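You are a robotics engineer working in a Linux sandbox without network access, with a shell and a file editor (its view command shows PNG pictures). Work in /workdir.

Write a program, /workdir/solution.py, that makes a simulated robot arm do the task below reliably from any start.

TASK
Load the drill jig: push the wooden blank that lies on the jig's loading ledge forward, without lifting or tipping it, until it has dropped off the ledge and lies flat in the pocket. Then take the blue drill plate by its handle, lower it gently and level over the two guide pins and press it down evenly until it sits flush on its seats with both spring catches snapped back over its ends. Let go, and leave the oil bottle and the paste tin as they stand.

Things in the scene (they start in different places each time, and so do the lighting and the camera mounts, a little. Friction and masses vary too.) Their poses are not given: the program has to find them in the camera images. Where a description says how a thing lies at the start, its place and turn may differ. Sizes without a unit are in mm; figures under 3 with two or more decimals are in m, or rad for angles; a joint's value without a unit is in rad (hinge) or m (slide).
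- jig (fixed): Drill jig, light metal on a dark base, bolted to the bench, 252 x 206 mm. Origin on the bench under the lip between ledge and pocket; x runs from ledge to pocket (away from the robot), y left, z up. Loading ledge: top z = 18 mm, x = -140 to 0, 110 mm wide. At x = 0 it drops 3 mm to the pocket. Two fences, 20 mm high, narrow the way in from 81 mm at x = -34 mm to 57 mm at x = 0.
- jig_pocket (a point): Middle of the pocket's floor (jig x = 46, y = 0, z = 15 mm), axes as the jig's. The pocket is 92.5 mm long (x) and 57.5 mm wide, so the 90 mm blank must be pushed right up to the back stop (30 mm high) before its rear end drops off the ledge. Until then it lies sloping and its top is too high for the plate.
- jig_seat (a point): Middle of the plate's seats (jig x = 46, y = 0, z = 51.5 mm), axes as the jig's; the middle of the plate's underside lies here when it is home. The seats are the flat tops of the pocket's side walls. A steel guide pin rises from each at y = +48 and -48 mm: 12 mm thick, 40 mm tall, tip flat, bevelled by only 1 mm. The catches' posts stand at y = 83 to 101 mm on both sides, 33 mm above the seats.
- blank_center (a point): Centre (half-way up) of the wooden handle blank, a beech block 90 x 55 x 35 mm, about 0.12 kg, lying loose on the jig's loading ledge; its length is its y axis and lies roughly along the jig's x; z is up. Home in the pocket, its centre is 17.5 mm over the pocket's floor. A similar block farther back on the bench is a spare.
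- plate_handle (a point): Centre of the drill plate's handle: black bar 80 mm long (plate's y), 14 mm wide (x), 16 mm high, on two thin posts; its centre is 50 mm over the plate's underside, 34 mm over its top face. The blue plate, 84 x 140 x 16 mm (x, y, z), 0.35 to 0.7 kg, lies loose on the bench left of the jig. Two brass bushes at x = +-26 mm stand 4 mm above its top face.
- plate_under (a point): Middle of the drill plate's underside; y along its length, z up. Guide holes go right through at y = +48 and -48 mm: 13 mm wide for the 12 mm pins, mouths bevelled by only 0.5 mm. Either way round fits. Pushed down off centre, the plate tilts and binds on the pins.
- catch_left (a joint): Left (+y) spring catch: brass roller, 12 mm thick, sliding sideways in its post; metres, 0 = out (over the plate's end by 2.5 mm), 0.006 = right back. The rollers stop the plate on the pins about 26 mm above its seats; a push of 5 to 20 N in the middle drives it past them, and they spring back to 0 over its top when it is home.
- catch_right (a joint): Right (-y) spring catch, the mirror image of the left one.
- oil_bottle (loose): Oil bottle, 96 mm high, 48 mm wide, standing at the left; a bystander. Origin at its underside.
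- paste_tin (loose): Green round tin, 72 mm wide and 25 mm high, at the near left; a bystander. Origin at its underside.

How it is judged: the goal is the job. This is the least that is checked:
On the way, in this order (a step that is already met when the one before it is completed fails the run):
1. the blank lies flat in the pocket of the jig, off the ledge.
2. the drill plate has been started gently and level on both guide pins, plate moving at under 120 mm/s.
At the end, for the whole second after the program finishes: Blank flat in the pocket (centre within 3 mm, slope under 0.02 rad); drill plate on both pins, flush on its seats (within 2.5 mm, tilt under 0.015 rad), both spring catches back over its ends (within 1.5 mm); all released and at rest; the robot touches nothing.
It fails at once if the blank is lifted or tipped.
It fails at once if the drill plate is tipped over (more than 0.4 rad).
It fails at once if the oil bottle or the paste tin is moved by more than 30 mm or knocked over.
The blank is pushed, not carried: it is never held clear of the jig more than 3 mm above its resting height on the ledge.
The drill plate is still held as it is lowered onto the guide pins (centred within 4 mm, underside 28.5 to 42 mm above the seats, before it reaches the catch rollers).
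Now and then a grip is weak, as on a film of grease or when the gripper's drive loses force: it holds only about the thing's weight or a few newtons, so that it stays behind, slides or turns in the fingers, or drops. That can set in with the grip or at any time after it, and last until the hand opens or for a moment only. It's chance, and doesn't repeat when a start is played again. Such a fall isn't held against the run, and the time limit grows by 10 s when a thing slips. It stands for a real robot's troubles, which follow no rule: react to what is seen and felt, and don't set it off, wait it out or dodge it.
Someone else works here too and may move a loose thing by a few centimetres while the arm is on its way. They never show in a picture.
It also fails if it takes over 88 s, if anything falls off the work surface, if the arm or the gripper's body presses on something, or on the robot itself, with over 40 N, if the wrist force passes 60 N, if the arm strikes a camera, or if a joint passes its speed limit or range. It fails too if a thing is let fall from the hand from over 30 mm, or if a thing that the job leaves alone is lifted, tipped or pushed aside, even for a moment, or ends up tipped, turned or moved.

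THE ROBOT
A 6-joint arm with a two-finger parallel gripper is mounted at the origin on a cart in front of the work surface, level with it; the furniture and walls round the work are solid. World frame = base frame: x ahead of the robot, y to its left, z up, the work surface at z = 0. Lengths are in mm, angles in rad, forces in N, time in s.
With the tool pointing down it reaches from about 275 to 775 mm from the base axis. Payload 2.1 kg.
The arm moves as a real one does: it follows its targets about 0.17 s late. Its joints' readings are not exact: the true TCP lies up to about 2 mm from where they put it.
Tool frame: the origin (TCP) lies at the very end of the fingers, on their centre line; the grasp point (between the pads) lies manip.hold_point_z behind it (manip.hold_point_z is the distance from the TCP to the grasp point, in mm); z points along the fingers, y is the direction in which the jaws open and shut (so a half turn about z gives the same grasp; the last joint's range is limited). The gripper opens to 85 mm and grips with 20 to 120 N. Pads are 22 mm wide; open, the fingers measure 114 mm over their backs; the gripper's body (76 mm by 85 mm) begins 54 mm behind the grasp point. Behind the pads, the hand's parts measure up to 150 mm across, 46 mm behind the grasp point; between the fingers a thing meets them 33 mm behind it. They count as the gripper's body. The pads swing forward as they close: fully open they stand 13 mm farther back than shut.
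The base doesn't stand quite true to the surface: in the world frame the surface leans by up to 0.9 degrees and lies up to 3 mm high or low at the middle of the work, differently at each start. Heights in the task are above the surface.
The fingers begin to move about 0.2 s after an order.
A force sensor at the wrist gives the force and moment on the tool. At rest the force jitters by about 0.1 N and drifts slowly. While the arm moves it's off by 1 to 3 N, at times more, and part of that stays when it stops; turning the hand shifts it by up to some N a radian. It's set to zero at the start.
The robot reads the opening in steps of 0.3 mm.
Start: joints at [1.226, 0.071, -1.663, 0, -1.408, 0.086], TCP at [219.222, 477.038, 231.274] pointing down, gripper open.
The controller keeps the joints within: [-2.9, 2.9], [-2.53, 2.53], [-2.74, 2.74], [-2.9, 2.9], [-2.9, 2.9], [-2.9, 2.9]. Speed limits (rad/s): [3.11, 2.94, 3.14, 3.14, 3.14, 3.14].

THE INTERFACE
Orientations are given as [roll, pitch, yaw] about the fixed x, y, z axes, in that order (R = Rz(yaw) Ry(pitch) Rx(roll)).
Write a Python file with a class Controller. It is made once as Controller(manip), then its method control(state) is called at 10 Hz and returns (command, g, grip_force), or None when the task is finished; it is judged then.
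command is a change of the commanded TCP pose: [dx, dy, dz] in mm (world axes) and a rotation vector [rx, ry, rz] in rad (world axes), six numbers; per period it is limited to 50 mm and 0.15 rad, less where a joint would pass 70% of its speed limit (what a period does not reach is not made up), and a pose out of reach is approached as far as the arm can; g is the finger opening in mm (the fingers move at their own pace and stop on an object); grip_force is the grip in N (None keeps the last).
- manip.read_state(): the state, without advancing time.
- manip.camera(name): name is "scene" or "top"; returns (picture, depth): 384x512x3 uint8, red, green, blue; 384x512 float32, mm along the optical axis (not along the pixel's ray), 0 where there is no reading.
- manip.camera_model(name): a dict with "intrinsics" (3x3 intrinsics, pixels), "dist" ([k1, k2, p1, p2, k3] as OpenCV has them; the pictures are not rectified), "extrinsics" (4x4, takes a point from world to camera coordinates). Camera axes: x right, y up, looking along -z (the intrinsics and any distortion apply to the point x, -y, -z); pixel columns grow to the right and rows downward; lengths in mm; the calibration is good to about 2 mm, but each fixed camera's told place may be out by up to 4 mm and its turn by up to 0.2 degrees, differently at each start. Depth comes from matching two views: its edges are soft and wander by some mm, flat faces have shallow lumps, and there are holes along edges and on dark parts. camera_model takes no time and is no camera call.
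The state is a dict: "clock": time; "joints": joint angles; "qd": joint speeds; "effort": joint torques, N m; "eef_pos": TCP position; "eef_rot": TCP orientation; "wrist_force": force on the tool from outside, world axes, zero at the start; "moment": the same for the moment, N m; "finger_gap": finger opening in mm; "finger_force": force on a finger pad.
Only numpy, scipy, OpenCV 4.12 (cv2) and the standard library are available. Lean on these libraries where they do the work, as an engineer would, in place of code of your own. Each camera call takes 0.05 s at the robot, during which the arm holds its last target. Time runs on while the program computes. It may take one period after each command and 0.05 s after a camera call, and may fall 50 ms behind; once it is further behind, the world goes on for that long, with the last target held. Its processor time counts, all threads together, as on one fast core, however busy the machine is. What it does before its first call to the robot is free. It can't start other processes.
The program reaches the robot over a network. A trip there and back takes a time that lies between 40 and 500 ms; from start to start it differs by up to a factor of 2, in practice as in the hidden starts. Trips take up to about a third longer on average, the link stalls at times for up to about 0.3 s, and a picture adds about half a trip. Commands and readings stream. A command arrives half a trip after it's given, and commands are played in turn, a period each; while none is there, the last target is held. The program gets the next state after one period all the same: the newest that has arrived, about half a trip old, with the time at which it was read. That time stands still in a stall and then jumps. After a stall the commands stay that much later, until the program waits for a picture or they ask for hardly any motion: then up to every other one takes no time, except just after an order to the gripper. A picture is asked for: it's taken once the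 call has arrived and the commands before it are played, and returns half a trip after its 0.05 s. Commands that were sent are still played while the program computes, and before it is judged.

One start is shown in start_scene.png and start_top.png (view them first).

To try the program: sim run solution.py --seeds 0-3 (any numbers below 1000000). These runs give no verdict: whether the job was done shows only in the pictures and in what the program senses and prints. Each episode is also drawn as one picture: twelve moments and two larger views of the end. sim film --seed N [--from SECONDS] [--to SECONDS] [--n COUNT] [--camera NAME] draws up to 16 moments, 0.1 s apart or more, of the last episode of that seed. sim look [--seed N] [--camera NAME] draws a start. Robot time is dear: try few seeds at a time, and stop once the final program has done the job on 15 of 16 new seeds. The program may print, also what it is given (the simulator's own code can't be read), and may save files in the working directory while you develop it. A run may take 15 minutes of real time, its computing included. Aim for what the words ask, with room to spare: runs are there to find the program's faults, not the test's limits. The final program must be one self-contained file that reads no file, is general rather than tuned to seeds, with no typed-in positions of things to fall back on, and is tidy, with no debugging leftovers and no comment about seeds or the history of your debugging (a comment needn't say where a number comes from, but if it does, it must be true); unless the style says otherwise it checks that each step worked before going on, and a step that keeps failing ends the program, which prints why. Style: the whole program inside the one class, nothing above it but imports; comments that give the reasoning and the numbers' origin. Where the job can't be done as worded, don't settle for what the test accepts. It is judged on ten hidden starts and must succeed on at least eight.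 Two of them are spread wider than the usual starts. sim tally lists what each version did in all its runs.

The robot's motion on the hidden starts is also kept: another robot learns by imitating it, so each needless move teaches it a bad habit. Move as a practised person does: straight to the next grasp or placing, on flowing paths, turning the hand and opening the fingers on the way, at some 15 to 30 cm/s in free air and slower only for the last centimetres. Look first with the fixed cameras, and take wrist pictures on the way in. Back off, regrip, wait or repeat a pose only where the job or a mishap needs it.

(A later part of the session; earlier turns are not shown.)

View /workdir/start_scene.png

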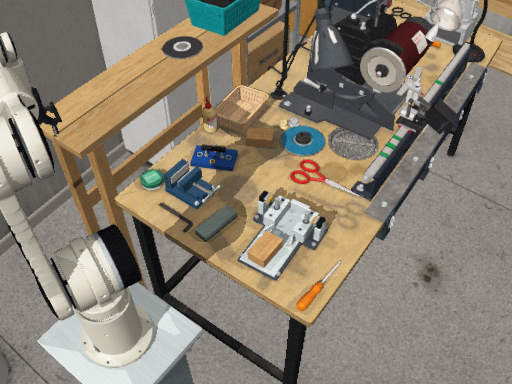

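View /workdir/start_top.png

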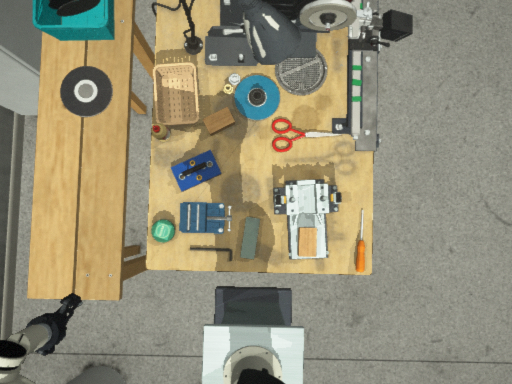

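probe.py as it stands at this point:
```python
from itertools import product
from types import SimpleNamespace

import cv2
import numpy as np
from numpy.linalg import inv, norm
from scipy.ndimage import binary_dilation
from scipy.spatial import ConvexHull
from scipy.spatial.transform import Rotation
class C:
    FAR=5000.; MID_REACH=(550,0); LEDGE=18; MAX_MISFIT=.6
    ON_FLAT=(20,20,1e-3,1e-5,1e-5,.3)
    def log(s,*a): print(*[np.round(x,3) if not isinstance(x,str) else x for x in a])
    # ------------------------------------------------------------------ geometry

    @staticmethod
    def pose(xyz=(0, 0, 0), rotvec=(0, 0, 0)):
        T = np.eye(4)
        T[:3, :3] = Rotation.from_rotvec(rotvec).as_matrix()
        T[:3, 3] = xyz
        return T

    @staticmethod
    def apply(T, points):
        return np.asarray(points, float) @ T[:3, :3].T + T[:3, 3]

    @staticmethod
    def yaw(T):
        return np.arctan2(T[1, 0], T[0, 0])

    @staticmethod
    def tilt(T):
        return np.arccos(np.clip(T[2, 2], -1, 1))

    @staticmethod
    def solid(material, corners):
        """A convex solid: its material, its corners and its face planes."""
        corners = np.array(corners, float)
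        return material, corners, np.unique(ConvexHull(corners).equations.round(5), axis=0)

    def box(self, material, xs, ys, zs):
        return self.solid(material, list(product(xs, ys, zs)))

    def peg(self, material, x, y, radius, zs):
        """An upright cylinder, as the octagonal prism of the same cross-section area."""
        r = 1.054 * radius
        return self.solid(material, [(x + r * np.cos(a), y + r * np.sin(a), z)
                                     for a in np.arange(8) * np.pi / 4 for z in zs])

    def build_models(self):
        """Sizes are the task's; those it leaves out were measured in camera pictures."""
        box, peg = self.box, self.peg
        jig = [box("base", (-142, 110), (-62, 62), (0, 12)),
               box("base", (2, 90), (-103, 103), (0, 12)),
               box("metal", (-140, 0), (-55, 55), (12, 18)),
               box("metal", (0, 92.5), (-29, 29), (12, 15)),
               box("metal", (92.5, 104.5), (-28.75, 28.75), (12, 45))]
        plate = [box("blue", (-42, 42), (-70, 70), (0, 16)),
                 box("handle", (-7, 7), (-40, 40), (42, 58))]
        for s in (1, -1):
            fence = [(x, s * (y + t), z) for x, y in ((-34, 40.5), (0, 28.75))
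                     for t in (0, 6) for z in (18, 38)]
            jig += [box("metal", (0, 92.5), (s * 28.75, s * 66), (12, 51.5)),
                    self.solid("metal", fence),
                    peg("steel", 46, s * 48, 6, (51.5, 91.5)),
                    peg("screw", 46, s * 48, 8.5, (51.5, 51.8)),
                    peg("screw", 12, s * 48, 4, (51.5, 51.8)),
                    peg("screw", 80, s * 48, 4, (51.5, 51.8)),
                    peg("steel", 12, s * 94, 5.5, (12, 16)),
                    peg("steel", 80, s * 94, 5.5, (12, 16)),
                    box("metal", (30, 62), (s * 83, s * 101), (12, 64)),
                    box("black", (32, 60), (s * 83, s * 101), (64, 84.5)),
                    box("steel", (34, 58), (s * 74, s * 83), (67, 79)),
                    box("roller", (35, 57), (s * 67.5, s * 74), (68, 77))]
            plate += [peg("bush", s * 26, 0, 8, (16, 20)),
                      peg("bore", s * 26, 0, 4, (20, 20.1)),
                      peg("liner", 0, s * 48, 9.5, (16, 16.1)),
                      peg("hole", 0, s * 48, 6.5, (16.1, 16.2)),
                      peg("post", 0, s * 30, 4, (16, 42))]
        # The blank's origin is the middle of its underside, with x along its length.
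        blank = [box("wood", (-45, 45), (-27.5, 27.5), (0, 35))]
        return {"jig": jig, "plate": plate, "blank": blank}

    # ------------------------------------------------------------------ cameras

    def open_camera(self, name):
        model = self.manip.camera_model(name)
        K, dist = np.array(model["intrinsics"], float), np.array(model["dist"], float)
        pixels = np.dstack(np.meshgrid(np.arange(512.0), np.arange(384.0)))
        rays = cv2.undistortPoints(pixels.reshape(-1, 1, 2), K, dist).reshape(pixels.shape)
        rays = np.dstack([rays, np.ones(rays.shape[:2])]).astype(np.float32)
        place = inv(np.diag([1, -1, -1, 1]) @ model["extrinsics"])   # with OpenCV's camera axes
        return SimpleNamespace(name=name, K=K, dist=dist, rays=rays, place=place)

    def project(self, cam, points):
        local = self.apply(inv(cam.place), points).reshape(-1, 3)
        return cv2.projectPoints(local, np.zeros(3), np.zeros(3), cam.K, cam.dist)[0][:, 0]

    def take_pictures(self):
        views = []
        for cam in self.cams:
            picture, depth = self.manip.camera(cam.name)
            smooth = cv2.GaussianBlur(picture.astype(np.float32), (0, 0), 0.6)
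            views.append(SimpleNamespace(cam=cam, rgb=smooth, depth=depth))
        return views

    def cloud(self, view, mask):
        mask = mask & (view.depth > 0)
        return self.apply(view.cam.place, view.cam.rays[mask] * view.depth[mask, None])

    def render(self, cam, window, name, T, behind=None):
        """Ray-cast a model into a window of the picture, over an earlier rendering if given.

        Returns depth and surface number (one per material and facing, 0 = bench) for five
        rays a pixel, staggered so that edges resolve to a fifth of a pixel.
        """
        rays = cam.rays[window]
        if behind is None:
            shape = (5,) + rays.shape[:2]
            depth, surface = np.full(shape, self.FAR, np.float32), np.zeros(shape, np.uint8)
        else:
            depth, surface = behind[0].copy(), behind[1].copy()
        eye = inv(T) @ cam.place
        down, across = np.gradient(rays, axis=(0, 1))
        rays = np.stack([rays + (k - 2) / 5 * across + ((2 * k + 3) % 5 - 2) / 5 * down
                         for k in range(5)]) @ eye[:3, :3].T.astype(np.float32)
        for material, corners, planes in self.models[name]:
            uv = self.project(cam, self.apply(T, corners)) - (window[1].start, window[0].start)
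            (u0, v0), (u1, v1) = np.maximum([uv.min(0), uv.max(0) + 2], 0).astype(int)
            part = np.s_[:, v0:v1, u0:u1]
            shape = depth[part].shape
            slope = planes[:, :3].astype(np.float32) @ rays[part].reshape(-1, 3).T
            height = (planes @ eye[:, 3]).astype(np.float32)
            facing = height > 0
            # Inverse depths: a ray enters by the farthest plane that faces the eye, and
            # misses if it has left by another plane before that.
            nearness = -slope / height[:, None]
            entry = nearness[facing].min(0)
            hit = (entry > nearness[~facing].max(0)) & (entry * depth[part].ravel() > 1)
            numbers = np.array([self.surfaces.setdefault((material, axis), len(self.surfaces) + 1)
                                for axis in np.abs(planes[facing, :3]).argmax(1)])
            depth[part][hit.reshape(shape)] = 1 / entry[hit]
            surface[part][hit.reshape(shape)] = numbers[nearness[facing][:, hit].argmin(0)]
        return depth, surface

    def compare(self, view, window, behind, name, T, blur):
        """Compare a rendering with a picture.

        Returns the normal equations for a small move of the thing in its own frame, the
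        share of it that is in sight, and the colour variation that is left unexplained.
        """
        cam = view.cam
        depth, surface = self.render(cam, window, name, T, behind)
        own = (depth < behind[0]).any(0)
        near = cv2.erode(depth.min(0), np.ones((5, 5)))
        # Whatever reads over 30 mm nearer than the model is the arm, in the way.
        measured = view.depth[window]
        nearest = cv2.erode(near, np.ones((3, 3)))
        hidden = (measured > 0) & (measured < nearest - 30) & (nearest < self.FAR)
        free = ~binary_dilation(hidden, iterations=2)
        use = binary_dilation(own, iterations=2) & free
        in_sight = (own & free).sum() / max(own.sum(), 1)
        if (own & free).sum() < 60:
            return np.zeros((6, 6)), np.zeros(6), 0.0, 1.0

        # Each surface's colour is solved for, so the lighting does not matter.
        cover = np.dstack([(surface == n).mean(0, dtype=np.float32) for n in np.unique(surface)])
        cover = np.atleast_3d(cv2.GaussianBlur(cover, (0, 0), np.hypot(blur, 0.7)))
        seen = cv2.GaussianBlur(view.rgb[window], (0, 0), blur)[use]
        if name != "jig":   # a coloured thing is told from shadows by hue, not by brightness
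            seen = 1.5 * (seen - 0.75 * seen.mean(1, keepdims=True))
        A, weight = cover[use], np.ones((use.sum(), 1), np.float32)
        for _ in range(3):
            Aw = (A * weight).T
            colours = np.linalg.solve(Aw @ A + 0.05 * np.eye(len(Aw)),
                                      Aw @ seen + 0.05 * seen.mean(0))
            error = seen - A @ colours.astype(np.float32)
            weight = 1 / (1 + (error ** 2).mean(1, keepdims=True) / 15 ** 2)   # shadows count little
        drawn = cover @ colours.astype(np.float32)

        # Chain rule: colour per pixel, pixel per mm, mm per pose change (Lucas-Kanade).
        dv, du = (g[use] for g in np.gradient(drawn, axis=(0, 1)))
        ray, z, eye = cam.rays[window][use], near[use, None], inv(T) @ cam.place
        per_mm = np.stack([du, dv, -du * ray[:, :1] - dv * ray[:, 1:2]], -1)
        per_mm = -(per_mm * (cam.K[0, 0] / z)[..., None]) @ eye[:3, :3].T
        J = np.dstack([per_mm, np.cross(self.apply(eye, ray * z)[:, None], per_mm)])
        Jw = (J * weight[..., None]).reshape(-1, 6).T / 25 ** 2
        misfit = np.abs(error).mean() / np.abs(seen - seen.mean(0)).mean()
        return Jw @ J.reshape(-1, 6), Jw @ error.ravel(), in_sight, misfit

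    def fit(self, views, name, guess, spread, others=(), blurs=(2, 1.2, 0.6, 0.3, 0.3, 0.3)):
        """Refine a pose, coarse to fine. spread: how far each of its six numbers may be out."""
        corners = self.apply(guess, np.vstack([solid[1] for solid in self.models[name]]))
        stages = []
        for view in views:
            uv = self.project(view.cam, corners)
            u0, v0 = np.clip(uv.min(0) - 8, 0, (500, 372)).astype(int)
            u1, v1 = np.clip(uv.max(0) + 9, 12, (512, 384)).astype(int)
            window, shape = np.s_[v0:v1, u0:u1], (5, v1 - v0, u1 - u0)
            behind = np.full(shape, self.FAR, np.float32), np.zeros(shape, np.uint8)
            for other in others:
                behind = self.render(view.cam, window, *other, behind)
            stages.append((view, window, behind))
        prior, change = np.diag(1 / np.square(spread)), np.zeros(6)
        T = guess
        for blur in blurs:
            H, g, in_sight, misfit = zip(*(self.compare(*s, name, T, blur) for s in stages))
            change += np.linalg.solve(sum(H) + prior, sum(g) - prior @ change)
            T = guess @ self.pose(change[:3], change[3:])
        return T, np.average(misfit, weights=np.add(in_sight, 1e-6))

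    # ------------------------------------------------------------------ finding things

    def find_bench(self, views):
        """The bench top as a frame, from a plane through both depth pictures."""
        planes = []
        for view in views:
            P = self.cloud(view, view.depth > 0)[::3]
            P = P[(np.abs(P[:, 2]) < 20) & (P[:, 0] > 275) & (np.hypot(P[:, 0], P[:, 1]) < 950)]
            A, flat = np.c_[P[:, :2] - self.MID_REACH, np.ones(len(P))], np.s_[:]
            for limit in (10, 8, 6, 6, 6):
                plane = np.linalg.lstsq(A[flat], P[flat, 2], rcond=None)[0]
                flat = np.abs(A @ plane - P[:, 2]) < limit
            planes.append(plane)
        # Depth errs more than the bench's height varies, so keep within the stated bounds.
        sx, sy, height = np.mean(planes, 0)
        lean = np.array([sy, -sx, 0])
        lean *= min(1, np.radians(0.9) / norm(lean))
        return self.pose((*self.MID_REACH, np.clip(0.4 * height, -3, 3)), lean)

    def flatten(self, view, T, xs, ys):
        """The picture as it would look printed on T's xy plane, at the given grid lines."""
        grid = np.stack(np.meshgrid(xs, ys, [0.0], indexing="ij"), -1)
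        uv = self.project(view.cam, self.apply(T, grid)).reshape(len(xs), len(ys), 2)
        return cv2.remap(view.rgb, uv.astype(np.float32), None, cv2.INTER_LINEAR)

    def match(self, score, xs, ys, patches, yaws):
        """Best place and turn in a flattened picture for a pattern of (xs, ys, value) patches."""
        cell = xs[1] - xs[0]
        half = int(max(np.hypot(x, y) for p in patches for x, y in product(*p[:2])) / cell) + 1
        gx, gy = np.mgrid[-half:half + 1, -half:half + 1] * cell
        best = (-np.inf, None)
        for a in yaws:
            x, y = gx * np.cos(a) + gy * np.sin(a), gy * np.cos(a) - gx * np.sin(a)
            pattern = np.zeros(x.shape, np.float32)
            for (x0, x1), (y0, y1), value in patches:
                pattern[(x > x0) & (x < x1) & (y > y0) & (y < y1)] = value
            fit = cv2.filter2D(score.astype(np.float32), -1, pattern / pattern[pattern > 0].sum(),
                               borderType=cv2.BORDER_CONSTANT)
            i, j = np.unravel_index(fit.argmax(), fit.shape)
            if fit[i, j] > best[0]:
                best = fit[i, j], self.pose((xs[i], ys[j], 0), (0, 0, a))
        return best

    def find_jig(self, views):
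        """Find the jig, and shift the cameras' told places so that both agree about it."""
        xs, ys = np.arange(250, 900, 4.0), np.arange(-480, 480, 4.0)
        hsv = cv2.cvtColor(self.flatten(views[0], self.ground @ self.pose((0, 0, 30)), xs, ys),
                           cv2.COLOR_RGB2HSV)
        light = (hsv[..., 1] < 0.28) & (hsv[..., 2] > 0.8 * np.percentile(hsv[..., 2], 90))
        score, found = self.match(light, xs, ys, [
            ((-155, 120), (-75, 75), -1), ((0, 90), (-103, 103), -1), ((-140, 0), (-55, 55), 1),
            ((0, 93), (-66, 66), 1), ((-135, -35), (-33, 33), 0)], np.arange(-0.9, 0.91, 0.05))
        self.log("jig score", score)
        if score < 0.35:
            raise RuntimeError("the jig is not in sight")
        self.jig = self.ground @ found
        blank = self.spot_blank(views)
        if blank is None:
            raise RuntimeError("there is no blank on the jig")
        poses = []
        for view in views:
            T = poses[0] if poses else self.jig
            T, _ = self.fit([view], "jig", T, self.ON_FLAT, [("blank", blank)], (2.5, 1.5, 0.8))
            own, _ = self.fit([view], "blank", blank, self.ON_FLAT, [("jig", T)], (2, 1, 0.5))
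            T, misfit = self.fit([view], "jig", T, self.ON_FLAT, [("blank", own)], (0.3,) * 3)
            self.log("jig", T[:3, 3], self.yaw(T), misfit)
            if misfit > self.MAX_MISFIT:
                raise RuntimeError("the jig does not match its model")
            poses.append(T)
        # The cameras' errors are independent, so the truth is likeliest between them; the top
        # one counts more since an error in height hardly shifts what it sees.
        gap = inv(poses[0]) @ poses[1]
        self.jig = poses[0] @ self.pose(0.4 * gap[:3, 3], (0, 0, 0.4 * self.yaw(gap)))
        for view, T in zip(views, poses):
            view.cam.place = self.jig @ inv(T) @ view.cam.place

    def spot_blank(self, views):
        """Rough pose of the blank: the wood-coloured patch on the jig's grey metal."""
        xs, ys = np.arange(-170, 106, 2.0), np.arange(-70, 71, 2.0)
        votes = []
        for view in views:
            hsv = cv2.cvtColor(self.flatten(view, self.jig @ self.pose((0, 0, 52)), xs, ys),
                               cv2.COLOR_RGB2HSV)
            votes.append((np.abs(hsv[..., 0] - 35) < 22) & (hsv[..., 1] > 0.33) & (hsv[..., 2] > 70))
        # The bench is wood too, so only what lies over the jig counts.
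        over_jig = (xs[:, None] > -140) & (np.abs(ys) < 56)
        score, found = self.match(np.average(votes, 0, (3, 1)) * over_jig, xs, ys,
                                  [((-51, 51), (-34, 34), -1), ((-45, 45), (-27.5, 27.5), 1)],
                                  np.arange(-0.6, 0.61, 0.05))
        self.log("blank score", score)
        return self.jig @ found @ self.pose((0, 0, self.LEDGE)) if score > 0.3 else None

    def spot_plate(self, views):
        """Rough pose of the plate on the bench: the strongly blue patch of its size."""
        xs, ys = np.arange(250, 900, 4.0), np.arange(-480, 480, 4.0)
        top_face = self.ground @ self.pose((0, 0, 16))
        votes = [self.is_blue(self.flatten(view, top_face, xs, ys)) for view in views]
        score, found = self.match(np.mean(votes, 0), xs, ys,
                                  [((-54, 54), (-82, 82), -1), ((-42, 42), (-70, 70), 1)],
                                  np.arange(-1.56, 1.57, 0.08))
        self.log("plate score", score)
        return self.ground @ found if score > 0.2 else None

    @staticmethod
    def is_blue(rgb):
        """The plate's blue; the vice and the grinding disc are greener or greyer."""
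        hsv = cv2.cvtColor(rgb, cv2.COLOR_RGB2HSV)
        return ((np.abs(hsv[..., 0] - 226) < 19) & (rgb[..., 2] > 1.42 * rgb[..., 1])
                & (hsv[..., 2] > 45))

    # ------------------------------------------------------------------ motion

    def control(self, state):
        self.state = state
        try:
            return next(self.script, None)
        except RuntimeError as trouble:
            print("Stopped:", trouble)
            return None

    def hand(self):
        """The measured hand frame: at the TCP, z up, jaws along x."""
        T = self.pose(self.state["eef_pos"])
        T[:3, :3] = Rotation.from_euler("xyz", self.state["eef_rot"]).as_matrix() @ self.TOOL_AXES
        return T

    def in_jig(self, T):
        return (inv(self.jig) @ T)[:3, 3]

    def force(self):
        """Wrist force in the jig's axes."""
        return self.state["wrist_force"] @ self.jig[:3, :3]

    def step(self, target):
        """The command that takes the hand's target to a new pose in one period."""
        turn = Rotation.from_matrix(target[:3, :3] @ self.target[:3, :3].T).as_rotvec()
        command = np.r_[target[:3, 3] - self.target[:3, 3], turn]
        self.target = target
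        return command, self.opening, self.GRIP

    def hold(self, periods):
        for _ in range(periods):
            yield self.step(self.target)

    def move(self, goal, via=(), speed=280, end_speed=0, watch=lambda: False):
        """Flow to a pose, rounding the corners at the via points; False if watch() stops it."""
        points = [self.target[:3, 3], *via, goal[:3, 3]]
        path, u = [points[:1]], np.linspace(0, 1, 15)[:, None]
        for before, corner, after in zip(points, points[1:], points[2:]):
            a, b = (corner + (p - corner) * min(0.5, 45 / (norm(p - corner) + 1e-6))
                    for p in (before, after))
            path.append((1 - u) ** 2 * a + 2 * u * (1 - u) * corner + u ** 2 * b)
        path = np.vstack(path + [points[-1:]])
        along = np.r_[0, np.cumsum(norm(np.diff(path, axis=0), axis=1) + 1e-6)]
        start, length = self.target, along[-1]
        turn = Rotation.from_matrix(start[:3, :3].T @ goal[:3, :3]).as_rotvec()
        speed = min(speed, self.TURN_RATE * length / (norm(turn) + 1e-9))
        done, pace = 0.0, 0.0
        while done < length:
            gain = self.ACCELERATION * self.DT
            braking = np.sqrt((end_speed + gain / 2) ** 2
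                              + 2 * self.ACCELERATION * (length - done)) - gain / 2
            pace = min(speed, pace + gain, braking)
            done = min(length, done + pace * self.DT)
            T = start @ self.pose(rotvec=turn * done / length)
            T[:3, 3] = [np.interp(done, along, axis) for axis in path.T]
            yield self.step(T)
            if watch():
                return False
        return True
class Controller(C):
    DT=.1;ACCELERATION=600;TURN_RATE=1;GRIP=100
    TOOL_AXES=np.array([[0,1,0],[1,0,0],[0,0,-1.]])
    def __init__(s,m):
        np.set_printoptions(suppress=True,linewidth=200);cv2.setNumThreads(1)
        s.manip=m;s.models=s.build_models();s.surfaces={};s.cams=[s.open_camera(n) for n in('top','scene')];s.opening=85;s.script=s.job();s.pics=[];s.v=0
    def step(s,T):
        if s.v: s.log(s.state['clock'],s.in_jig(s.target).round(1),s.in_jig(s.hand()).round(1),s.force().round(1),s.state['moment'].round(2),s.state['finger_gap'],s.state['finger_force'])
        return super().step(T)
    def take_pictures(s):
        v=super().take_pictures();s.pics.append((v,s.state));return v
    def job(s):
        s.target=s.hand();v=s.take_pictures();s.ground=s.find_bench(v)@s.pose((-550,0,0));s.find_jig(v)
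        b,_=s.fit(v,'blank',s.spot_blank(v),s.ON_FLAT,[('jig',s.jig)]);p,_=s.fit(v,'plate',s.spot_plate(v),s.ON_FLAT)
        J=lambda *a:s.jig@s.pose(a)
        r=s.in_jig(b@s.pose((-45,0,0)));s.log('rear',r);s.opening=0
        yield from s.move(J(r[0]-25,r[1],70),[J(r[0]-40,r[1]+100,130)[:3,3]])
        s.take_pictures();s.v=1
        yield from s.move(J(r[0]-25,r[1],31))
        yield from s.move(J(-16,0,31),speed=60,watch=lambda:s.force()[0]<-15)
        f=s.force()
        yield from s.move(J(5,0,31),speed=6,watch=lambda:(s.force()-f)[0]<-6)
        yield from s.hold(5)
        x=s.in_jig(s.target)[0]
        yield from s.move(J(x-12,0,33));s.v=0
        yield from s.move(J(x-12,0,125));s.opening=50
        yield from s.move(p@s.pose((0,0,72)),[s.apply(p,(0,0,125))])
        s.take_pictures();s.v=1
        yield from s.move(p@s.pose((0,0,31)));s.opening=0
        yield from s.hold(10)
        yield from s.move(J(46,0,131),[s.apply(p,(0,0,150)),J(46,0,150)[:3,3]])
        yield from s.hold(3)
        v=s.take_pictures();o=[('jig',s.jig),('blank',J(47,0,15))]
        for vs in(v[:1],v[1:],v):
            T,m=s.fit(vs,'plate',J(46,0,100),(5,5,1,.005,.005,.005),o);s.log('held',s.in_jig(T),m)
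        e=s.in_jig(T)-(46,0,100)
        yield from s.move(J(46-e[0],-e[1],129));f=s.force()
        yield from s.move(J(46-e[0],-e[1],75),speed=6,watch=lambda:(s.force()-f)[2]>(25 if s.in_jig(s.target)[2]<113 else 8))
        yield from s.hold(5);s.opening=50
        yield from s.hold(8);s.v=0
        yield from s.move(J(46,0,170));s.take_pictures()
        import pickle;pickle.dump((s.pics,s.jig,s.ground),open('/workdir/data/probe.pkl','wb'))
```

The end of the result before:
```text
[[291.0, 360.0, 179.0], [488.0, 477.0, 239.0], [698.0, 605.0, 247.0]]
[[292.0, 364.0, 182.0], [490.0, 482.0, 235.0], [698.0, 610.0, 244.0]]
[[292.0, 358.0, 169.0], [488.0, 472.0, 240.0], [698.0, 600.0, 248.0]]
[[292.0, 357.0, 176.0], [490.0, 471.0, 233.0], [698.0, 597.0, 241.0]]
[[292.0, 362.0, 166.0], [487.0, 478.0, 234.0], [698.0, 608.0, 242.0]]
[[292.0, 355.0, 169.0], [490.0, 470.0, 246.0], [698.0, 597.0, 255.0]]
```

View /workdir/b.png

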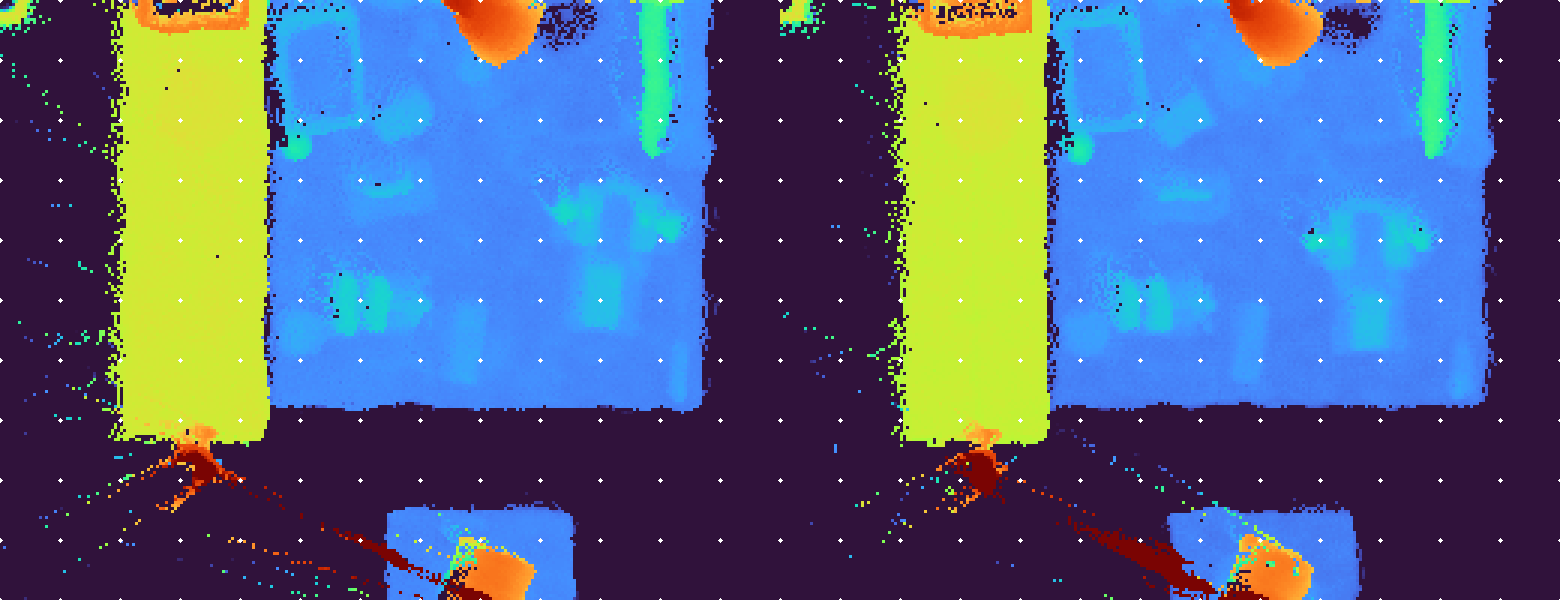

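```bash
cd /workdir; python3 - <<'E'
s=open('probe.txt').read()
s=s.replace("s.log('rear',r);s.opening=0","s.log('rear',r);h=s.target[:3,3]\n        def w():\n            if s.target[2,3]>h[2]+30: s.opening=0")
s=s.replace("[J(r[0]-40,r[1]+100,130)[:3,3]])","[h+(0,-15,55),h+(50,-200,55),J(r[0]-25,r[1],120)[:3,3]],watch=w)")
open('probe.txt','w').write(s)
E
cat head0.txt vis.txt mot.txt probe.txt > probe.py; sim run probe.py --seeds 0
```

```text
seed 0: ran (29.59 s, 0.69 s of it while the program computed)
  peaks (forces smoothed over 0.04 s; joint_speed as a share of its limit): {'wrist_N': 49.7, 'joint_speed': 0.27}
  printed:
    jig score 0.813
    blank score 0.902
    jig [ 590.543 -221.27    -1.389] -0.146 0.148
    jig [ 587.228 -220.923   -1.392] -0.149 0.188
    blank score 0.908
    plate score 0.646
    rear [-129.255    2.095   18.   ]
    4.217 [-154.3    2.1   70. ] [-155.5    3.6   95.2] [ 0.5 -1.5  0.5] [-0.03 -0.   -0.  ] 0.0 0.0
    4.733 [-154.3    2.1   64. ] [-153.7    2.2   71.3] [-0.3 -0.2  0.3] [-0.    0.03 -0.  ] 0.0 0.0
    4.833 [-154.3    2.1   52. ] [-153.8    2.2   70.7] [-0.6 -0.1  0.2] [ 0.    0.01 -0.  ] 0.0 0.0
    4.933 [-154.3    2.1   38.8] [-153.4    2.1   67.4] [0.  1.  0.7] [ 0.01  0.02 -0.  ] 0.0 0.0
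    5.033 [-154.3    2.1   31.7] [-153.5    2.    58.9] [ 0.1 -0.3 -0.1] [-0.    0.01  0.  ] 0.0 0.0
    5.133 [-154.3    2.1   31. ] [-154.2    2.1   46.8] [-1.9 -0.8 -1.8] [-0.    0.02 -0.  ] 0.0 0.0
    5.233 [-148.3    2.    31. ] [-155.2    2.1   36.6] [ 0.1 -0.8 -0.6] [0.   0.01 0.  ] 0.0 0.0
    5.333 [-142.3    1.9   31. ] [-155.1    2.1   32. ] [-0.6  0.1 -0.7] [ 0.01  0.02 -0.  ] 0.0 0.0
    5.433 [-136.3    1.8   31. ] [-151.8    2.1   31.4] [-0.9 -0.1 -0.4] [-0.01  0.03 -0.  ] 0.0 0.0
    5.525 [-130.3    1.7   31. ] [-146.     1.9   31.7] [-0.6 -0.5  0.7] [-0.01  0.01  0.  ] 0.0 0.0
    5.633 [-124.3    1.6   31. ] [-139.6    1.8   31.4] [-1.7  0.4  0.1] [ 0.01  0.05 -0.  ] -0.0 0.117
    5.733 [-118.3    1.5   31. ] [-133.9    1.8   31.1] [ 0.2 -0.4  1.4] [0.01 0.05 0.01] -0.0 0.142
    5.833 [-112.3    1.5   31. ] [-127.9    1.7   31.1] [-0.4 -0.3 -0.4] [0.02 0.06 0.01] -0.0 0.117
    5.925 [-106.3    1.4   31. ] [-122.4    1.7   31.2] [-0.  -0.   0.8] [-0.01  0.05  0.01] -0.0 0.082
    6.033 [-100.3    1.3   31. ] [-116.     1.6   31.2] [-0.6  0.3 -0.1] [ 0.01  0.04 -0.  ] -0.0 0.08
    6.133 [-94.3   1.2  31. ] [-110.     1.5   31.2] [-1.4 -0.2 -0.4] [ 0.    0.05 -0.  ] -0.0 0.1
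    6.225 [-88.3   1.1  31. ] [-104.5    1.4   31.2] [-1.1 -1.2 -0.2] [-0.01  0.05  0.  ] -0.0 0.086
    6.333 [-82.3   1.   31. ] [-98.    1.3  31.2] [-1.3 -0.4  0.4] [0.01 0.05 0.  ] -0.0 0.08
    6.433 [-76.3   0.9  31. ] [-92.    1.2  31.2] [-1.4 -0.2 -0.5] [-0.    0.04 -0.  ] -0.0 0.081
    6.533 [-70.3   0.8  31. ] [-86.    1.1  31.2] [-1.5 -1.  -0.1] [-0.    0.05 -0.  ] -0.0 0.082
    6.625 [-64.3   0.7  31. ] [-80.5   1.1  31.2] [-1.3  0.  -0. ] [ 0.01  0.06 -0.  ] -0.0 0.086
    6.733 [-58.3   0.6  31. ] [-74.    1.   31.2] [-0.8 -0.3  0. ] [-0.    0.04 -0.  ] -0.0 0.097
    6.825 [-52.3   0.5  31. ] [-68.5   0.9  31.2] [-0.2 -0.1 -0. ] [ 0.01  0.06 -0.  ] -0.0 0.11
    6.933 [-46.3   0.5  31. ] [-62.    0.8  31.2] [-0.9  0.3  0.9] [ 0.01  0.06 -0.01] -0.0 0.129
    7.033 [-40.3   0.4  31. ] [-56.    0.7  31.2] [-0.2 -0.9  0.2] [-0.01  0.05  0.  ] -0.0 0.138
    7.133 [-34.3   0.3  31. ] [-50.    0.7  31.2] [-1.4  0.3  0.7] [ 0.01  0.05 -0.  ] -0.0 0.108
    7.225 [-28.3   0.2  31. ] [-44.5   0.5  31.2] [-0.6  0.4 -0.4] [ 0.01  0.04 -0.01] -0.0 0.076
    7.325 [-22.3   0.1  31. ] [-38.6   0.4  31.2] [ 0.   0.3 -0.2] [-0.    0.04  0.  ] -0.0 0.074
    7.425 [-16.3   0.   31. ] [-32.9   0.3  31.2] [-1.5  0.3 -0.3] [-0.    0.05  0.01] -0.0 0.079
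    7.533 [-16.  -0.  31.] [-26.5   0.2  31.2] [-0.4  0.8 -0.4] [ 0.01  0.02 -0.  ] -0.0 0.075
    7.633 [-15.4  -0.   31. ] [-20.6   0.1  31.2] [-0.6  0.2 -0.4] [0.01 0.02 0.  ] -0.0 0.066
    7.733 [-14.8  -0.   31. ] [-17.4   0.1  30.7] [-0.6  0.7  0. ] [ 0.01  0.03 -0.  ] -0.0 0.115
    7.833 [-14.2  -0.   31. ] [-16.4   0.1  30.8] [-0.6  0.4 -0.2] [ 0.02  0.04 -0.  ] -0.0 0.075
    7.933 [-13.6  -0.   31. ] [-15.4   0.   31.4] [-0.4  0.8 -0.2] [ 0.    0.03 -0.01] -0.0 0.075
    8.033 [-13.  -0.  31.] [-14.6   0.   31.5] [-0.6 -0.1 -0.3] [0.   0.01 0.  ] -0.0 0.004
    8.125 [-12.4  -0.   31. ] [-14.    0.   31.4] [-0.9  0.3  0.3] [ 0.02  0.05 -0.  ] -0.0 0.139
    8.233 [-11.8   0.   31. ] [-13.5   0.   31.3] [-2.4  0.5  2.4] [ 0.09  0.34 -0.  ] -0.0 1.046
    8.333 [-11.2   0.   31. ] [-13.4   0.1  31.3] [-6.4  0.7  5.3] [0.34 0.98 0.03] -0.0 3.088
    8.425 [-10.6  -0.   31. ] [-13.3   0.1  31.3] [-9.8  1.3  7.7] [0.44 1.51 0.02] -0.0 4.732
    8.533 [-10.6  -0.   31. ] [-13.3   0.2  31.3] [-13.3   2.2  10.2] [0.62 2.04 0.03] -0.0 6.482
    8.633 [-10.6  -0.   31. ] [-13.2   0.2  31.3] [-16.2   2.3  12.2] [0.81 2.55 0.05] -0.0 8.092
    8.725 [-10.6  -0.   31. ] [-13.2   0.2  31.3] [-17.7   2.8  13.8] [0.89 2.78 0.05] -0.0 8.833
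    8.833 [-10.6  -0.   31. ] [-13.2   0.2  31.3] [-18.2   2.7  13.7] [0.9  2.83 0.06] -0.0 8.998
    8.933 [-10.6  -0.   31. ] [-13.2   0.2  31.3] [-18.5   2.7  13.5] [0.91 2.86 0.05] -0.0 9.026
    9.033 [-16.5   0.   32. ] [-13.2   0.2  31.3] [-18.1   2.8  13.8] [0.91 2.85 0.06] -0.0 9.034
    9.133 [-22.5   0.   33. ] [-13.2   0.2  31.3] [-17.4   2.7  13.8] [0.88 2.73 0.05] -0.0 8.697
    11.833 [ 39.4 379.   72. ] [ 37.6 374.4 104.7] [-1.4 -0.  -0. ] [ 0.08 -0.01 -0.  ] 49.915 0.0
    12.392 [ 39.4 379.   66. ] [ 39.9 378.8  73.3] [-1.   0.2 -0. ] [0.   0.04 0.  ] 49.915 0.0
    12.492 [ 39.4 379.   54. ] [ 39.9 378.8  72.7] [-1.1  0.6  0.5] [-0.01  0.02 -0.01] 49.915 0.0
    12.592 [ 39.4 379.   40.1] [ 40.2 378.9  69.5] [-1.1  0.7  0.6] [ 0.    0.02 -0.01] 49.915 0.0
    12.692 [ 39.4 379.   32.2] [ 40.2 378.8  61. ] [-1.3 -0.6  0.3] [0.01 0.02 0.01] 49.915 0.0
    12.792 [ 39.4 379.   31. ] [ 39.7 378.6  48.5] [-1.6  0.5 -0.4] [-0.01  0.01  0.  ] 49.915 0.0
    12.883 [ 39.4 379.   31. ] [ 39.  378.4  38.1] [-1.6  0.1 -0.3] [ 0.    0.03 -0.  ] 49.915 0.0
    12.992 [ 39.4 379.   31. ] [ 38.8 378.4  32.2] [-0.6 -0.8 -0.2] [-0.01  0.03 -0.  ] 49.915 0.0
    13.092 [ 39.4 379.   31. ] [ 39.4 378.8  31.5] [-0.5  0.1  0.2] [0.   0.02 0.01] 49.915 0.0
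    13.183 [ 39.4 379.   31. ] [ 39.6 378.9  31.5] [-0.7  0.1  0. ] [ 0.    0.02 -0.  ] 39.195 0.0
    13.283 [ 39.4 379.   31. ] [ 39.6 379.   31.4] [-0.7 -0.4  0. ] [-0.01  0.02  0.01] 24.12 0.0
    13.392 [ 39.4 379.   31. ] [ 39.6 378.9  31.6] [-1.6 -0.9  7.7] [-0.14  0.32 -0.02] 12.395 97.539
    13.492 [ 39.4 379.   31. ] [ 39.6 378.9  31.6] [-1.8 -0.7  5.2] [-0.11  0.29 -0.02] 12.395 97.431
    13.592 [ 39.4 379.   31. ] [ 39.6 378.9  31.6] [-1.7 -0.8  5.1] [-0.12  0.29 -0.01] 12.395 97.43
    13.692 [ 39.4 379.   31. ] [ 39.6 378.9  31.6] [-1.5 -0.5  5.5] [-0.12  0.29 -0.02] 12.395 97.431
    13.792 [ 39.4 379.   31. ] [ 39.6 378.9  31.6] [-2.1 -0.9  5.2] [-0.13  0.32 -0.02] 12.395 97.44
    13.892 [ 39.4 379.   37. ] [ 39.6 378.9  31.6] [-1.8 -0.8  5.1] [-0.12  0.32 -0.  ] 12.395 97.442
    13.992 [ 39.4 379.   49. ] [ 39.6 378.9  31.6] [-1.5 -1.   3.6] [-0.14  0.25 -0.02] 12.395 97.409
    14.092 [ 39.4 379.   67. ] [ 38.6 378.5  32.8] [-1.5  0.  -6.8] [0.   0.02 0.01] 12.395 97.444
    14.192 [ 39.4 379.   91. ] [ 37.6 378.2  40.2] [-1.3 -0.3 -8.1] [-0.01  0.05  0.01] 12.395 97.452
    14.292 [ 39.5 377.6 118.9] [ 38.5 378.8  55.9] [-0.5  0.7 -6.9] [ 0.01  0.02 -0.  ] 12.395 97.455
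    14.392 [ 39.7 363.5 142.2] [ 39.1 379.3  77.3] [-0.1 -0.8 -7.1] [0.01 0.02 0.01] 12.395 97.457
    14.492 [ 40.2 337.  149.9] [ 39.4 378.8 102.4] [-1.   2.  -5.9] [0.15 0.02 0.  ] 12.395 97.461
    14.592 [ 40.7 309.  150. ] [ 39.9 371.8 126.9] [-0.5  2.5 -5.4] [ 0.24  0.02 -0.  ] 12.395 97.475
    14.692 [ 41.1 281.  150. ] [ 41.3 353.4 143.6] [-0.4  1.3 -4.5] [ 0.19 -0.02 -0.  ] 12.395 97.536
    14.792 [ 41.6 253.  150. ] [ 41.7 326.8 149.8] [-0.2  0.1 -4.7] [ 0.04 -0.03 -0.  ] 12.395 97.521
    14.892 [ 42.1 225.  150. ] [ 41.5 298.5 151. ] [-1.4 -1.5 -7.5] [ 0.01  0.04 -0.  ] 12.395 97.513
    14.992 [ 42.6 197.  150. ] [ 41.9 270.5 151.3] [-1.8 -0.4 -6.5] [0.01 0.04 0.01] 12.395 97.505
    15.092 [ 43.1 169.  150. ] [ 42.4 242.5 151.5] [-2.3  1.5 -6.2] [ 0.01  0.04 -0.  ] 12.395 97.495
    15.192 [ 43.6 141.  150. ] [ 42.8 214.5 151.5] [ 0.9  1.1 -5.5] [ 0.02  0.02 -0.01] 12.395 97.488
    15.292 [ 44. 113. 150.] [ 43.2 186.5 151.5] [-1.   1.2 -7.4] [0.01 0.02 0.01] 12.395 97.485
    15.392 [ 44.5  85.  150. ] [ 43.7 158.5 151.5] [ 0.7 -1.5 -5.6] [0.02 0.02 0.  ] 12.395 97.482
    15.492 [ 45.  57. 150.] [ 44.  130.5 151.6] [-1.5 -0.3 -5.3] [0.01 0.05 0.  ] 12.395 97.486
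    15.592 [ 45.5  31.  149.7] [ 44.5 102.6 151.8] [ 0.5 -1.1 -6.2] [ 0.01  0.01 -0.  ] 12.395 97.482
    15.692 [ 45.8  11.  147.6] [ 45.   74.6 151.9] [ 0.7 -0.8 -7.6] [ 0.01  0.02 -0.01] 12.395 97.481
    15.783 [ 46.    0.  140.4] [ 45.4  49.9 151.7] [ 0.7  0.8 -6.4] [-0.07  0.04  0.  ] 12.395 97.483
    15.892 [ 46.   -0.  132.4] [ 45.6  24.4 150.2] [ 0.8 -0.9 -6.7] [-0.15  0.01  0.01] 12.395 97.501
    15.983 [ 46.  -0. 131.] [ 45.6   9.3 146. ] [-0.2 -1.5 -5.7] [-0.19  0.05 -0.01] 12.395 97.502
    16.092 [ 46.  -0. 131.] [ 45.9   1.8 138.2] [ 0.2 -0.4 -6.6] [-0.12  0.02  0.  ] 12.395 97.483
    16.183 [ 46.  -0. 131.] [ 45.8   1.2 133.5] [-0.5 -0.1 -6.9] [ 0.02  0.02 -0.  ] 12.395 97.48
    held [ 46.556   1.616 100.143] 0.455
    held [ 48.271   0.612 100.439] 0.445
    held [ 47.813   0.869 100.535] 0.459
    16.292 [ 46.  -0. 131.] [ 46.1   1.2 132. ] [-0.5 -0.2 -6.4] [0.01 0.03 0.01] 12.395 97.485
    16.925 [ 44.2  -0.9 129. ] [ 46.1   0.1 131.2] [-0.4  0.2 -6.5] [0.01 0.02 0.  ] 12.395 97.488
    17.025 [ 44.2  -0.9 128.4] [ 46.    0.1 131. ] [-0.5  0.2 -5.6] [ 0.03 -0.   -0.  ] 12.395 97.495
    17.125 [ 44.2  -0.9 127.8] [ 44.9  -0.3 129.1] [-0.7  0.4 -5.5] [ 0.    0.03 -0.  ] 12.395 97.489
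    17.225 [ 44.2  -0.9 127.2] [ 44.   -0.7 128.1] [-0.5 -0.1 -6.7] [0.01 0.04 0.01] 12.395 97.49
    17.325 [ 44.2  -0.9 126.6] [ 44.2  -0.8 128. ] [-0.6  0.1 -6.7] [0.   0.02 0.  ] 12.395 97.492
    17.425 [ 44.2  -0.9 126. ] [ 44.2  -0.8 127.7] [-0.6 -0.1 -6.7] [0.01 0.02 0.01] 12.395 97.491
    17.525 [ 44.2  -0.9 125.4] [ 44.3  -0.8 127.3] [-0.7 -0.  -6.7] [-0.01  0.02  0.  ] 12.395 97.492
    17.625 [ 44.2  -0.9 124.8] [ 44.3  -0.8 127. ] [-0.6 -0.2 -7. ] [0.   0.03 0.  ] 12.395 97.492
    17.725 [ 44.2  -0.9 124.2] [ 44.4  -0.9 126.7] [-1.1 -0.1 -6.8] [0.   0.02 0.01] 12.395 97.493
    17.825 [ 44.2  -0.9 123.6] [ 44.4  -0.9 125.9] [-0.4 -0.1 -6.5] [0.01 0.04 0.  ] 12.395 97.492
    17.925 [ 44.2  -0.9 123. ] [ 44.3  -0.9 125. ] [-0.7  0.4 -6.6] [ 0.01  0.03 -0.  ] 12.395 97.491
    18.025 [ 44.2  -0.9 122.4] [ 44.2  -0.9 124.3] [-0.4  0.1 -6.3] [-0.    0.02  0.  ] 12.395 97.492
    18.125 [ 44.2  -0.9 121.8] [ 44.2  -0.9 123.6] [-0.5  0.4 -5. ] [ 0.03  0.04 -0.  ] 12.395 97.552
    18.225 [ 44.2  -0.9 121.2] [ 44.3  -0.9 123.3] [-0.8  1.  -6.1] [ 0.35  0.06 -0.03] 12.395 97.689
    18.325 [ 44.2  -0.9 120.6] [ 44.1  -0.8 122.4] [-0.3  2.  -5.7] [ 0.47 -0.   -0.03] 12.395 97.694
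    18.425 [ 44.2  -0.9 120. ] [ 44.1  -0.8 121.7] [-0.8  2.3 -5.5] [ 0.53 -0.01 -0.05] 12.395 97.696
    18.525 [ 44.2  -0.9 119.4] [ 44.1  -0.8 121.2] [-0.7  2.3 -5.4] [ 0.58  0.01 -0.05] 12.395 97.697
    18.617 [ 44.2  -0.9 118.8] [ 44.1  -0.8 120.6] [-1.   2.8 -5.4] [ 0.62  0.01 -0.05] 12.395 97.693
    18.725 [ 44.2  -0.9 118.2] [ 44.2  -0.8 120. ] [-1.1  3.1 -5.6] [ 0.66  0.04 -0.05] 12.395 97.684
    18.817 [ 44.2  -0.9 117.6] [ 44.2  -0.9 119.5] [-1.3  3.7 -5.6] [ 0.7   0.05 -0.06] 12.395 97.677
    18.925 [ 44.2  -0.9 117. ] [ 44.2  -0.8 118.8] [-0.8  2.8 -5.7] [ 0.66  0.06 -0.06] 12.395 97.669
    19.025 [ 44.2  -0.9 116.4] [ 44.2  -0.8 118.2] [-1.   2.5 -5.9] [ 0.65  0.08 -0.06] 12.395 97.661
    19.125 [ 44.2  -0.9 115.8] [ 44.2  -0.8 117.6] [-1.1  2.4 -5.4] [ 0.65  0.11 -0.06] 12.395 97.649
    19.225 [ 44.2  -0.9 115.2] [ 44.2  -0.8 117. ] [-1.3  3.  -5.3] [ 0.65  0.12 -0.06] 12.395 97.636
    19.325 [ 44.2  -0.9 114.6] [ 44.2  -0.8 116.4] [-1.4  3.  -6. ] [ 0.66  0.15 -0.08] 12.395 97.621
    19.425 [ 44.2  -0.9 114. ] [ 44.2  -0.8 115.8] [-1.5  3.1 -5.9] [ 0.67  0.15 -0.06] 12.395 97.607
    19.517 [ 44.2  -0.9 113.4] [ 44.2  -0.8 115.2] [-1.5  3.  -5.4] [ 0.67  0.17 -0.08] 12.395 97.601
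    19.625 [ 44.2  -0.9 112.8] [ 44.2  -0.8 114.6] [-1.4  3.6 -5.7] [ 0.69  0.18 -0.07] 12.395 97.599
    19.725 [ 44.2  -0.9 112.2] [ 44.2  -0.8 114. ] [-1.8  3.3 -5.4] [ 0.71  0.21 -0.08] 12.395 97.599
    19.825 [ 44.2  -0.9 111.6] [ 44.2  -0.8 113.4] [-2.   3.2 -5.6] [ 0.71  0.21 -0.07] 12.395 97.602
    19.925 [ 44.2  -0.9 111. ] [ 44.2  -0.8 112.8] [-1.8  3.2 -5.3] [ 0.72  0.24 -0.08] 12.395 97.604
    20.025 [ 44.2  -0.9 110.4] [ 44.2  -0.8 112.2] [-2.   3.5 -5.3] [ 0.72  0.25 -0.09] 12.395 97.609
    20.125 [ 44.2  -0.9 109.8] [ 44.2  -0.8 111.6] [-2.   3.5 -5.3] [ 0.75  0.26 -0.08] 12.395 97.609
    20.225 [ 44.2  -0.9 109.2] [ 44.2  -0.8 111. ] [-2.3  3.7 -5.5] [ 0.75  0.25 -0.08] 12.395 97.613
    20.325 [ 44.2  -0.9 108.6] [ 44.2  -0.7 110.6] [-2.3  5.2 -3.2] [ 0.96  0.34 -0.1 ] 12.395 97.972
    20.425 [ 44.2  -0.9 108. ] [ 44.3  -0.6 110.3] [-3.1  5.9 -1.3] [ 1.06  0.46 -0.12] 12.395 98.283
    20.517 [ 44.2  -0.9 107.4] [ 44.4  -0.4 110. ] [-3.7  6.9  0.9] [ 1.16  0.55 -0.15] 12.395 98.572
    20.625 [ 44.2  -0.9 106.8] [ 44.5  -0.3 109.7] [-4.1  8.3  3.3] [ 1.28  0.68 -0.19] 12.395 98.969
    20.725 [ 44.2  -0.9 106.2] [ 44.6  -0.3 109.4] [-4.8  7.   3.8] [ 1.1   0.8  -0.16] 12.395 99.072
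    20.825 [ 44.2  -0.9 105.6] [ 44.6  -0.5 108.8] [-4.5  3.9  4.1] [ 0.88  0.75 -0.12] 12.395 99.056
    20.925 [ 44.2  -0.9 105. ] [ 44.7  -0.5 108.2] [-4.2  3.8  2. ] [ 0.89  0.66 -0.18] 12.395 98.892
    21.025 [ 44.2  -0.9 104.4] [ 44.6  -0.5 107.3] [-3.6  3.8  0.4] [ 0.81  0.54 -0.15] 12.395 98.475
    21.125 [ 44.2  -0.9 103.8] [ 44.5  -0.5 106.1] [-2.4  3.2 -1.7] [ 0.68  0.36 -0.12] 12.395 98.142
    21.225 [ 44.2  -0.9 103.2] [ 44.4  -0.6 105. ] [-0.9  2.8 -3.5] [ 0.64  0.15 -0.09] 12.395 97.887
    21.325 [ 44.2  -0.9 102.6] [ 44.3  -0.7 104.2] [-1.3  3.5 -4.2] [ 0.73  0.1  -0.1 ] 12.395 97.818
    21.425 [ 44.2  -0.9 102. ] [ 44.2  -0.7 103.7] [-1.4  4.3 -3.8] [ 0.81  0.14 -0.11] 12.395 97.821
    21.525 [ 44.2  -0.9 101.4] [ 44.2  -0.8 103.1] [-2.1  4.8 -3.9] [ 0.89  0.17 -0.12] 12.395 97.825
    21.625 [ 44.2  -0.9 100.8] [ 44.2  -0.8 102.6] [-1.8  4.4 -4. ] [ 0.88  0.2  -0.11] 12.395 97.825
    21.717 [ 44.2  -0.9 100.2] [ 44.2  -0.8 102. ] [-1.6  4.6 -3.9] [ 0.9   0.19 -0.11] 12.395 97.826
    21.825 [44.2 -0.9 99.6] [ 44.2  -0.8 101.4] [-1.3  4.7 -4. ] [ 0.93  0.19 -0.11] 12.395 97.826
    21.925 [44.2 -0.9 99. ] [ 44.2  -0.8 100.8] [-1.9  4.9 -3.4] [ 0.94  0.21 -0.12] 12.395 97.826
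    22.025 [44.2 -0.9 98.4] [ 44.2  -0.8 100.2] [-2.   4.8 -3.7] [ 0.95  0.21 -0.11] 12.395 97.827
    22.125 [44.2 -0.9 97.8] [44.2 -0.8 99.6] [-2.1  4.5 -3.7] [ 0.96  0.23 -0.12] 12.395 97.827
    22.225 [44.2 -0.9 97.2] [44.2 -0.8 99. ] [-2.1  4.8 -3.9] [ 0.97  0.23 -0.11] 12.395 97.828
    22.325 [44.2 -0.9 96.6] [44.2 -0.8 98.4] [-2.1  5.  -3.8] [ 0.98  0.23 -0.12] 12.395 97.828
    22.417 [44.2 -0.9 96. ] [44.2 -0.8 97.9] [-2.3  5.  -3.8] [ 1.    0.24 -0.12] 12.395 97.828
    22.525 [44.2 -0.9 95.4] [44.2 -0.8 97.2] [-2.2  5.1 -3.8] [ 1.01  0.24 -0.13] 12.395 97.828
    22.617 [44.2 -0.9 94.8] [44.2 -0.8 96.7] [-2.5  4.8 -3.6] [ 1.01  0.24 -0.12] 12.395 97.828
    22.725 [44.2 -0.9 94.2] [44.2 -0.8 96. ] [-2.3  4.7 -3.9] [ 1.02  0.24 -0.13] 12.395 97.828
    22.825 [44.2 -0.9 93.6] [44.2 -0.8 95.4] [-2.1  5.7 -4.2] [ 1.03  0.25 -0.12] 12.395 97.828
    22.925 [44.2 -0.9 93. ] [44.2 -0.8 94.8] [-2.2  5.4 -3.4] [ 1.03  0.24 -0.12] 12.395 97.829
    23.017 [44.2 -0.9 92.4] [44.2 -0.8 94.3] [-2.4  5.1 -3.4] [ 1.04  0.25 -0.12] 12.395 97.829
    23.125 [44.2 -0.9 91.8] [44.2 -0.8 93.6] [-2.4  4.8 -3.2] [ 1.04  0.25 -0.12] 12.395 97.828
    23.225 [44.2 -0.9 91.2] [44.2 -0.8 93. ] [-2.7  5.3 -3.7] [ 1.05  0.25 -0.13] 12.395 97.829
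    23.325 [44.2 -0.9 90.6] [44.2 -0.8 92.4] [-2.5  5.1 -3.8] [ 1.05  0.25 -0.12] 12.395 97.828
    23.425 [44.2 -0.9 90. ] [44.2 -0.8 91.8] [-2.1  5.2 -3.6] [ 1.05  0.25 -0.13] 12.395 97.829
    23.517 [44.2 -0.9 89.4] [44.2 -0.8 91.3] [-2.6  5.7 -3.7] [ 1.07  0.25 -0.12] 12.395 97.829
    23.625 [44.2 -0.9 88.8] [44.2 -0.8 90.6] [-1.9  4.9 -3.9] [ 1.06  0.24 -0.12] 12.395 97.828
    23.725 [44.2 -0.9 88.2] [44.2 -0.8 90. ] [-2.4  4.6 -3.6] [ 1.04  0.24 -0.12] 12.395 97.827
    23.825 [44.2 -0.9 87.6] [44.2 -0.9 89.4] [-1.6  4.7 -4.1] [ 1.    0.21 -0.1 ] 12.395 97.824
    23.925 [44.2 -0.9 87. ] [44.1 -0.9 88.7] [-1.7  3.9 -5.4] [ 0.95  0.19 -0.09] 12.395 97.805
    24.025 [44.2 -0.9 86.4] [44.1 -0.9 88. ] [-1.9  4.3 -6.4] [ 0.89  0.14 -0.09] 12.395 97.65
    24.058 [44.2 -0.9 85.8] [44.1 -0.9 87.8] [-1.7  3.9 -7. ] [ 0.87  0.13 -0.07] 12.395 97.58
    24.058 [44.2 -0.9 85.2] [44.1 -0.9 87.8] [-1.7  3.9 -7. ] [ 0.87  0.13 -0.07] 12.395 97.58
    24.325 [44.2 -0.9 84.6] [44.1 -0.9 86.4] [-0.7  3.2 -8.3] [ 0.79  0.   -0.07] 12.395 97.415
    24.425 [44.2 -0.9 84. ] [44.1 -0.9 86.3] [-0.6  3.1 -8.7] [ 0.77  0.03 -0.08] 12.395 97.412
    24.525 [44.2 -0.9 83.4] [44.1 -0.9 86.3] [-1.3  3.1 -8.4] [ 0.82  0.11 -0.07] 12.395 97.434
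    24.625 [44.2 -0.9 82.8] [44.1 -0.9 85.8] [-0.9  3.6 -8.7] [ 0.85  0.11 -0.07] 12.395 97.432
    24.725 [44.2 -0.9 82.2] [44.1 -0.9 85.1] [ -2.1   3.4 -10. ] [ 0.79  0.08 -0.06] 12.395 97.403
    24.825 [44.2 -0.9 81.6] [44.1 -0.9 84.6] [-2.   4.  -7.3] [ 0.91  0.19 -0.06] 12.395 97.628
    24.925 [44.2 -0.9 81. ] [44.2 -0.9 84.4] [-3.1  5.6 -5.4] [ 1.17  0.35 -0.11] 12.395 98.111
    25.025 [44.2 -0.9 80.4] [44.2 -0.8 84. ] [-3.2  7.2 -2.9] [ 1.42  0.42 -0.11] 12.395 98.514
    25.125 [44.2 -0.9 79.8] [44.2 -0.7 83.8] [-4.7  8.3  0. ] [ 1.56  0.62 -0.18] 12.395 98.851
    25.225 [44.2 -0.9 79.2] [44.3 -0.7 83.7] [-6.6  8.1  4.4] [ 1.52  0.96 -0.19] 12.395 99.518
    25.325 [44.2 -0.9 78.6] [44.3 -0.7 83.7] [-8.6  9.1  9. ] [ 1.7   1.29 -0.2 ] 12.395 100.063
    25.425 [44.2 -0.9 78. ] [44.4 -0.7 83.7] [-10.3   9.8  13.2] [ 1.9   1.57 -0.22] 12.395 100.757
    25.525 [44.2 -0.9 77.4] [44.4 -0.7 83.7] [-11.8  10.   17.6] [ 1.98  1.88 -0.24] 12.395 101.447
    25.625 [44.2 -0.9 76.8] [44.5 -0.7 83.7] [-14.   10.3  22.4] [ 2.11  2.22 -0.24] 12.395 101.996
    25.725 [44.2 -0.9 76.8] [44.5 -0.7 83.7] [-16.   10.9  27. ] [ 2.25  2.52 -0.24] 12.395 102.645
    25.825 [44.2 -0.9 76.8] [44.5 -0.7 83.6] [-18.1  11.3  31.2] [ 2.38  2.88 -0.23] 12.395 103.306
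    25.925 [44.2 -0.9 76.8] [44.5 -0.7 83.6] [-20.   11.7  36.1] [ 2.51  3.24 -0.23] 12.395 103.974
    26.025 [44.2 -0.9 76.8] [44.6 -0.7 83.6] [-22.1  12.3  40.2] [ 2.62  3.54 -0.23] 12.395 104.604
    26.125 [44.2 -0.9 76.8] [44.6 -0.7 83.6] [-22.8  12.5  41.9] [ 2.7   3.71 -0.22] 12.395 104.854
    26.225 [44.2 -0.9 76.8] [44.6 -0.7 83.6] [-23.   12.7  42.6] [ 2.73  3.72 -0.23] 12.395 105.018
    26.325 [44.2 -0.9 76.8] [44.6 -0.6 83.6] [-23.3  12.5  42.5] [ 2.72  3.78 -0.25] 12.395 105.165
    26.425 [44.2 -0.9 76.8] [44.6 -0.6 83.6] [-23.1  12.4  42.3] [ 2.72  3.79 -0.27] 12.395 105.164
    26.517 [44.2 -0.9 76.8] [46.7 -1.4 82.1] [0.6 1.  0.9] [ 0.   -0.09 -0.  ] 19.43 0.0
    26.625 [44.2 -0.9 76.8] [45.6 -1.5 78.6] [-0.9 -0.1 -0.2] [-0.01  0.02  0.01] 35.51 0.0
    26.717 [44.2 -0.9 76.8] [45.  -1.4 77.7] [-0.6 -0.1 -0.2] [-0.    0.02  0.  ] 48.91 0.0
    26.817 [44.2 -0.9 76.8] [44.8 -1.4 77.6] [-0.5 -0.2 -0.1] [-0.01  0.02 -0.01] 49.915 0.0
seed 0 drawn, picture: /workdir/pics/film_8_0.png
1 run
```

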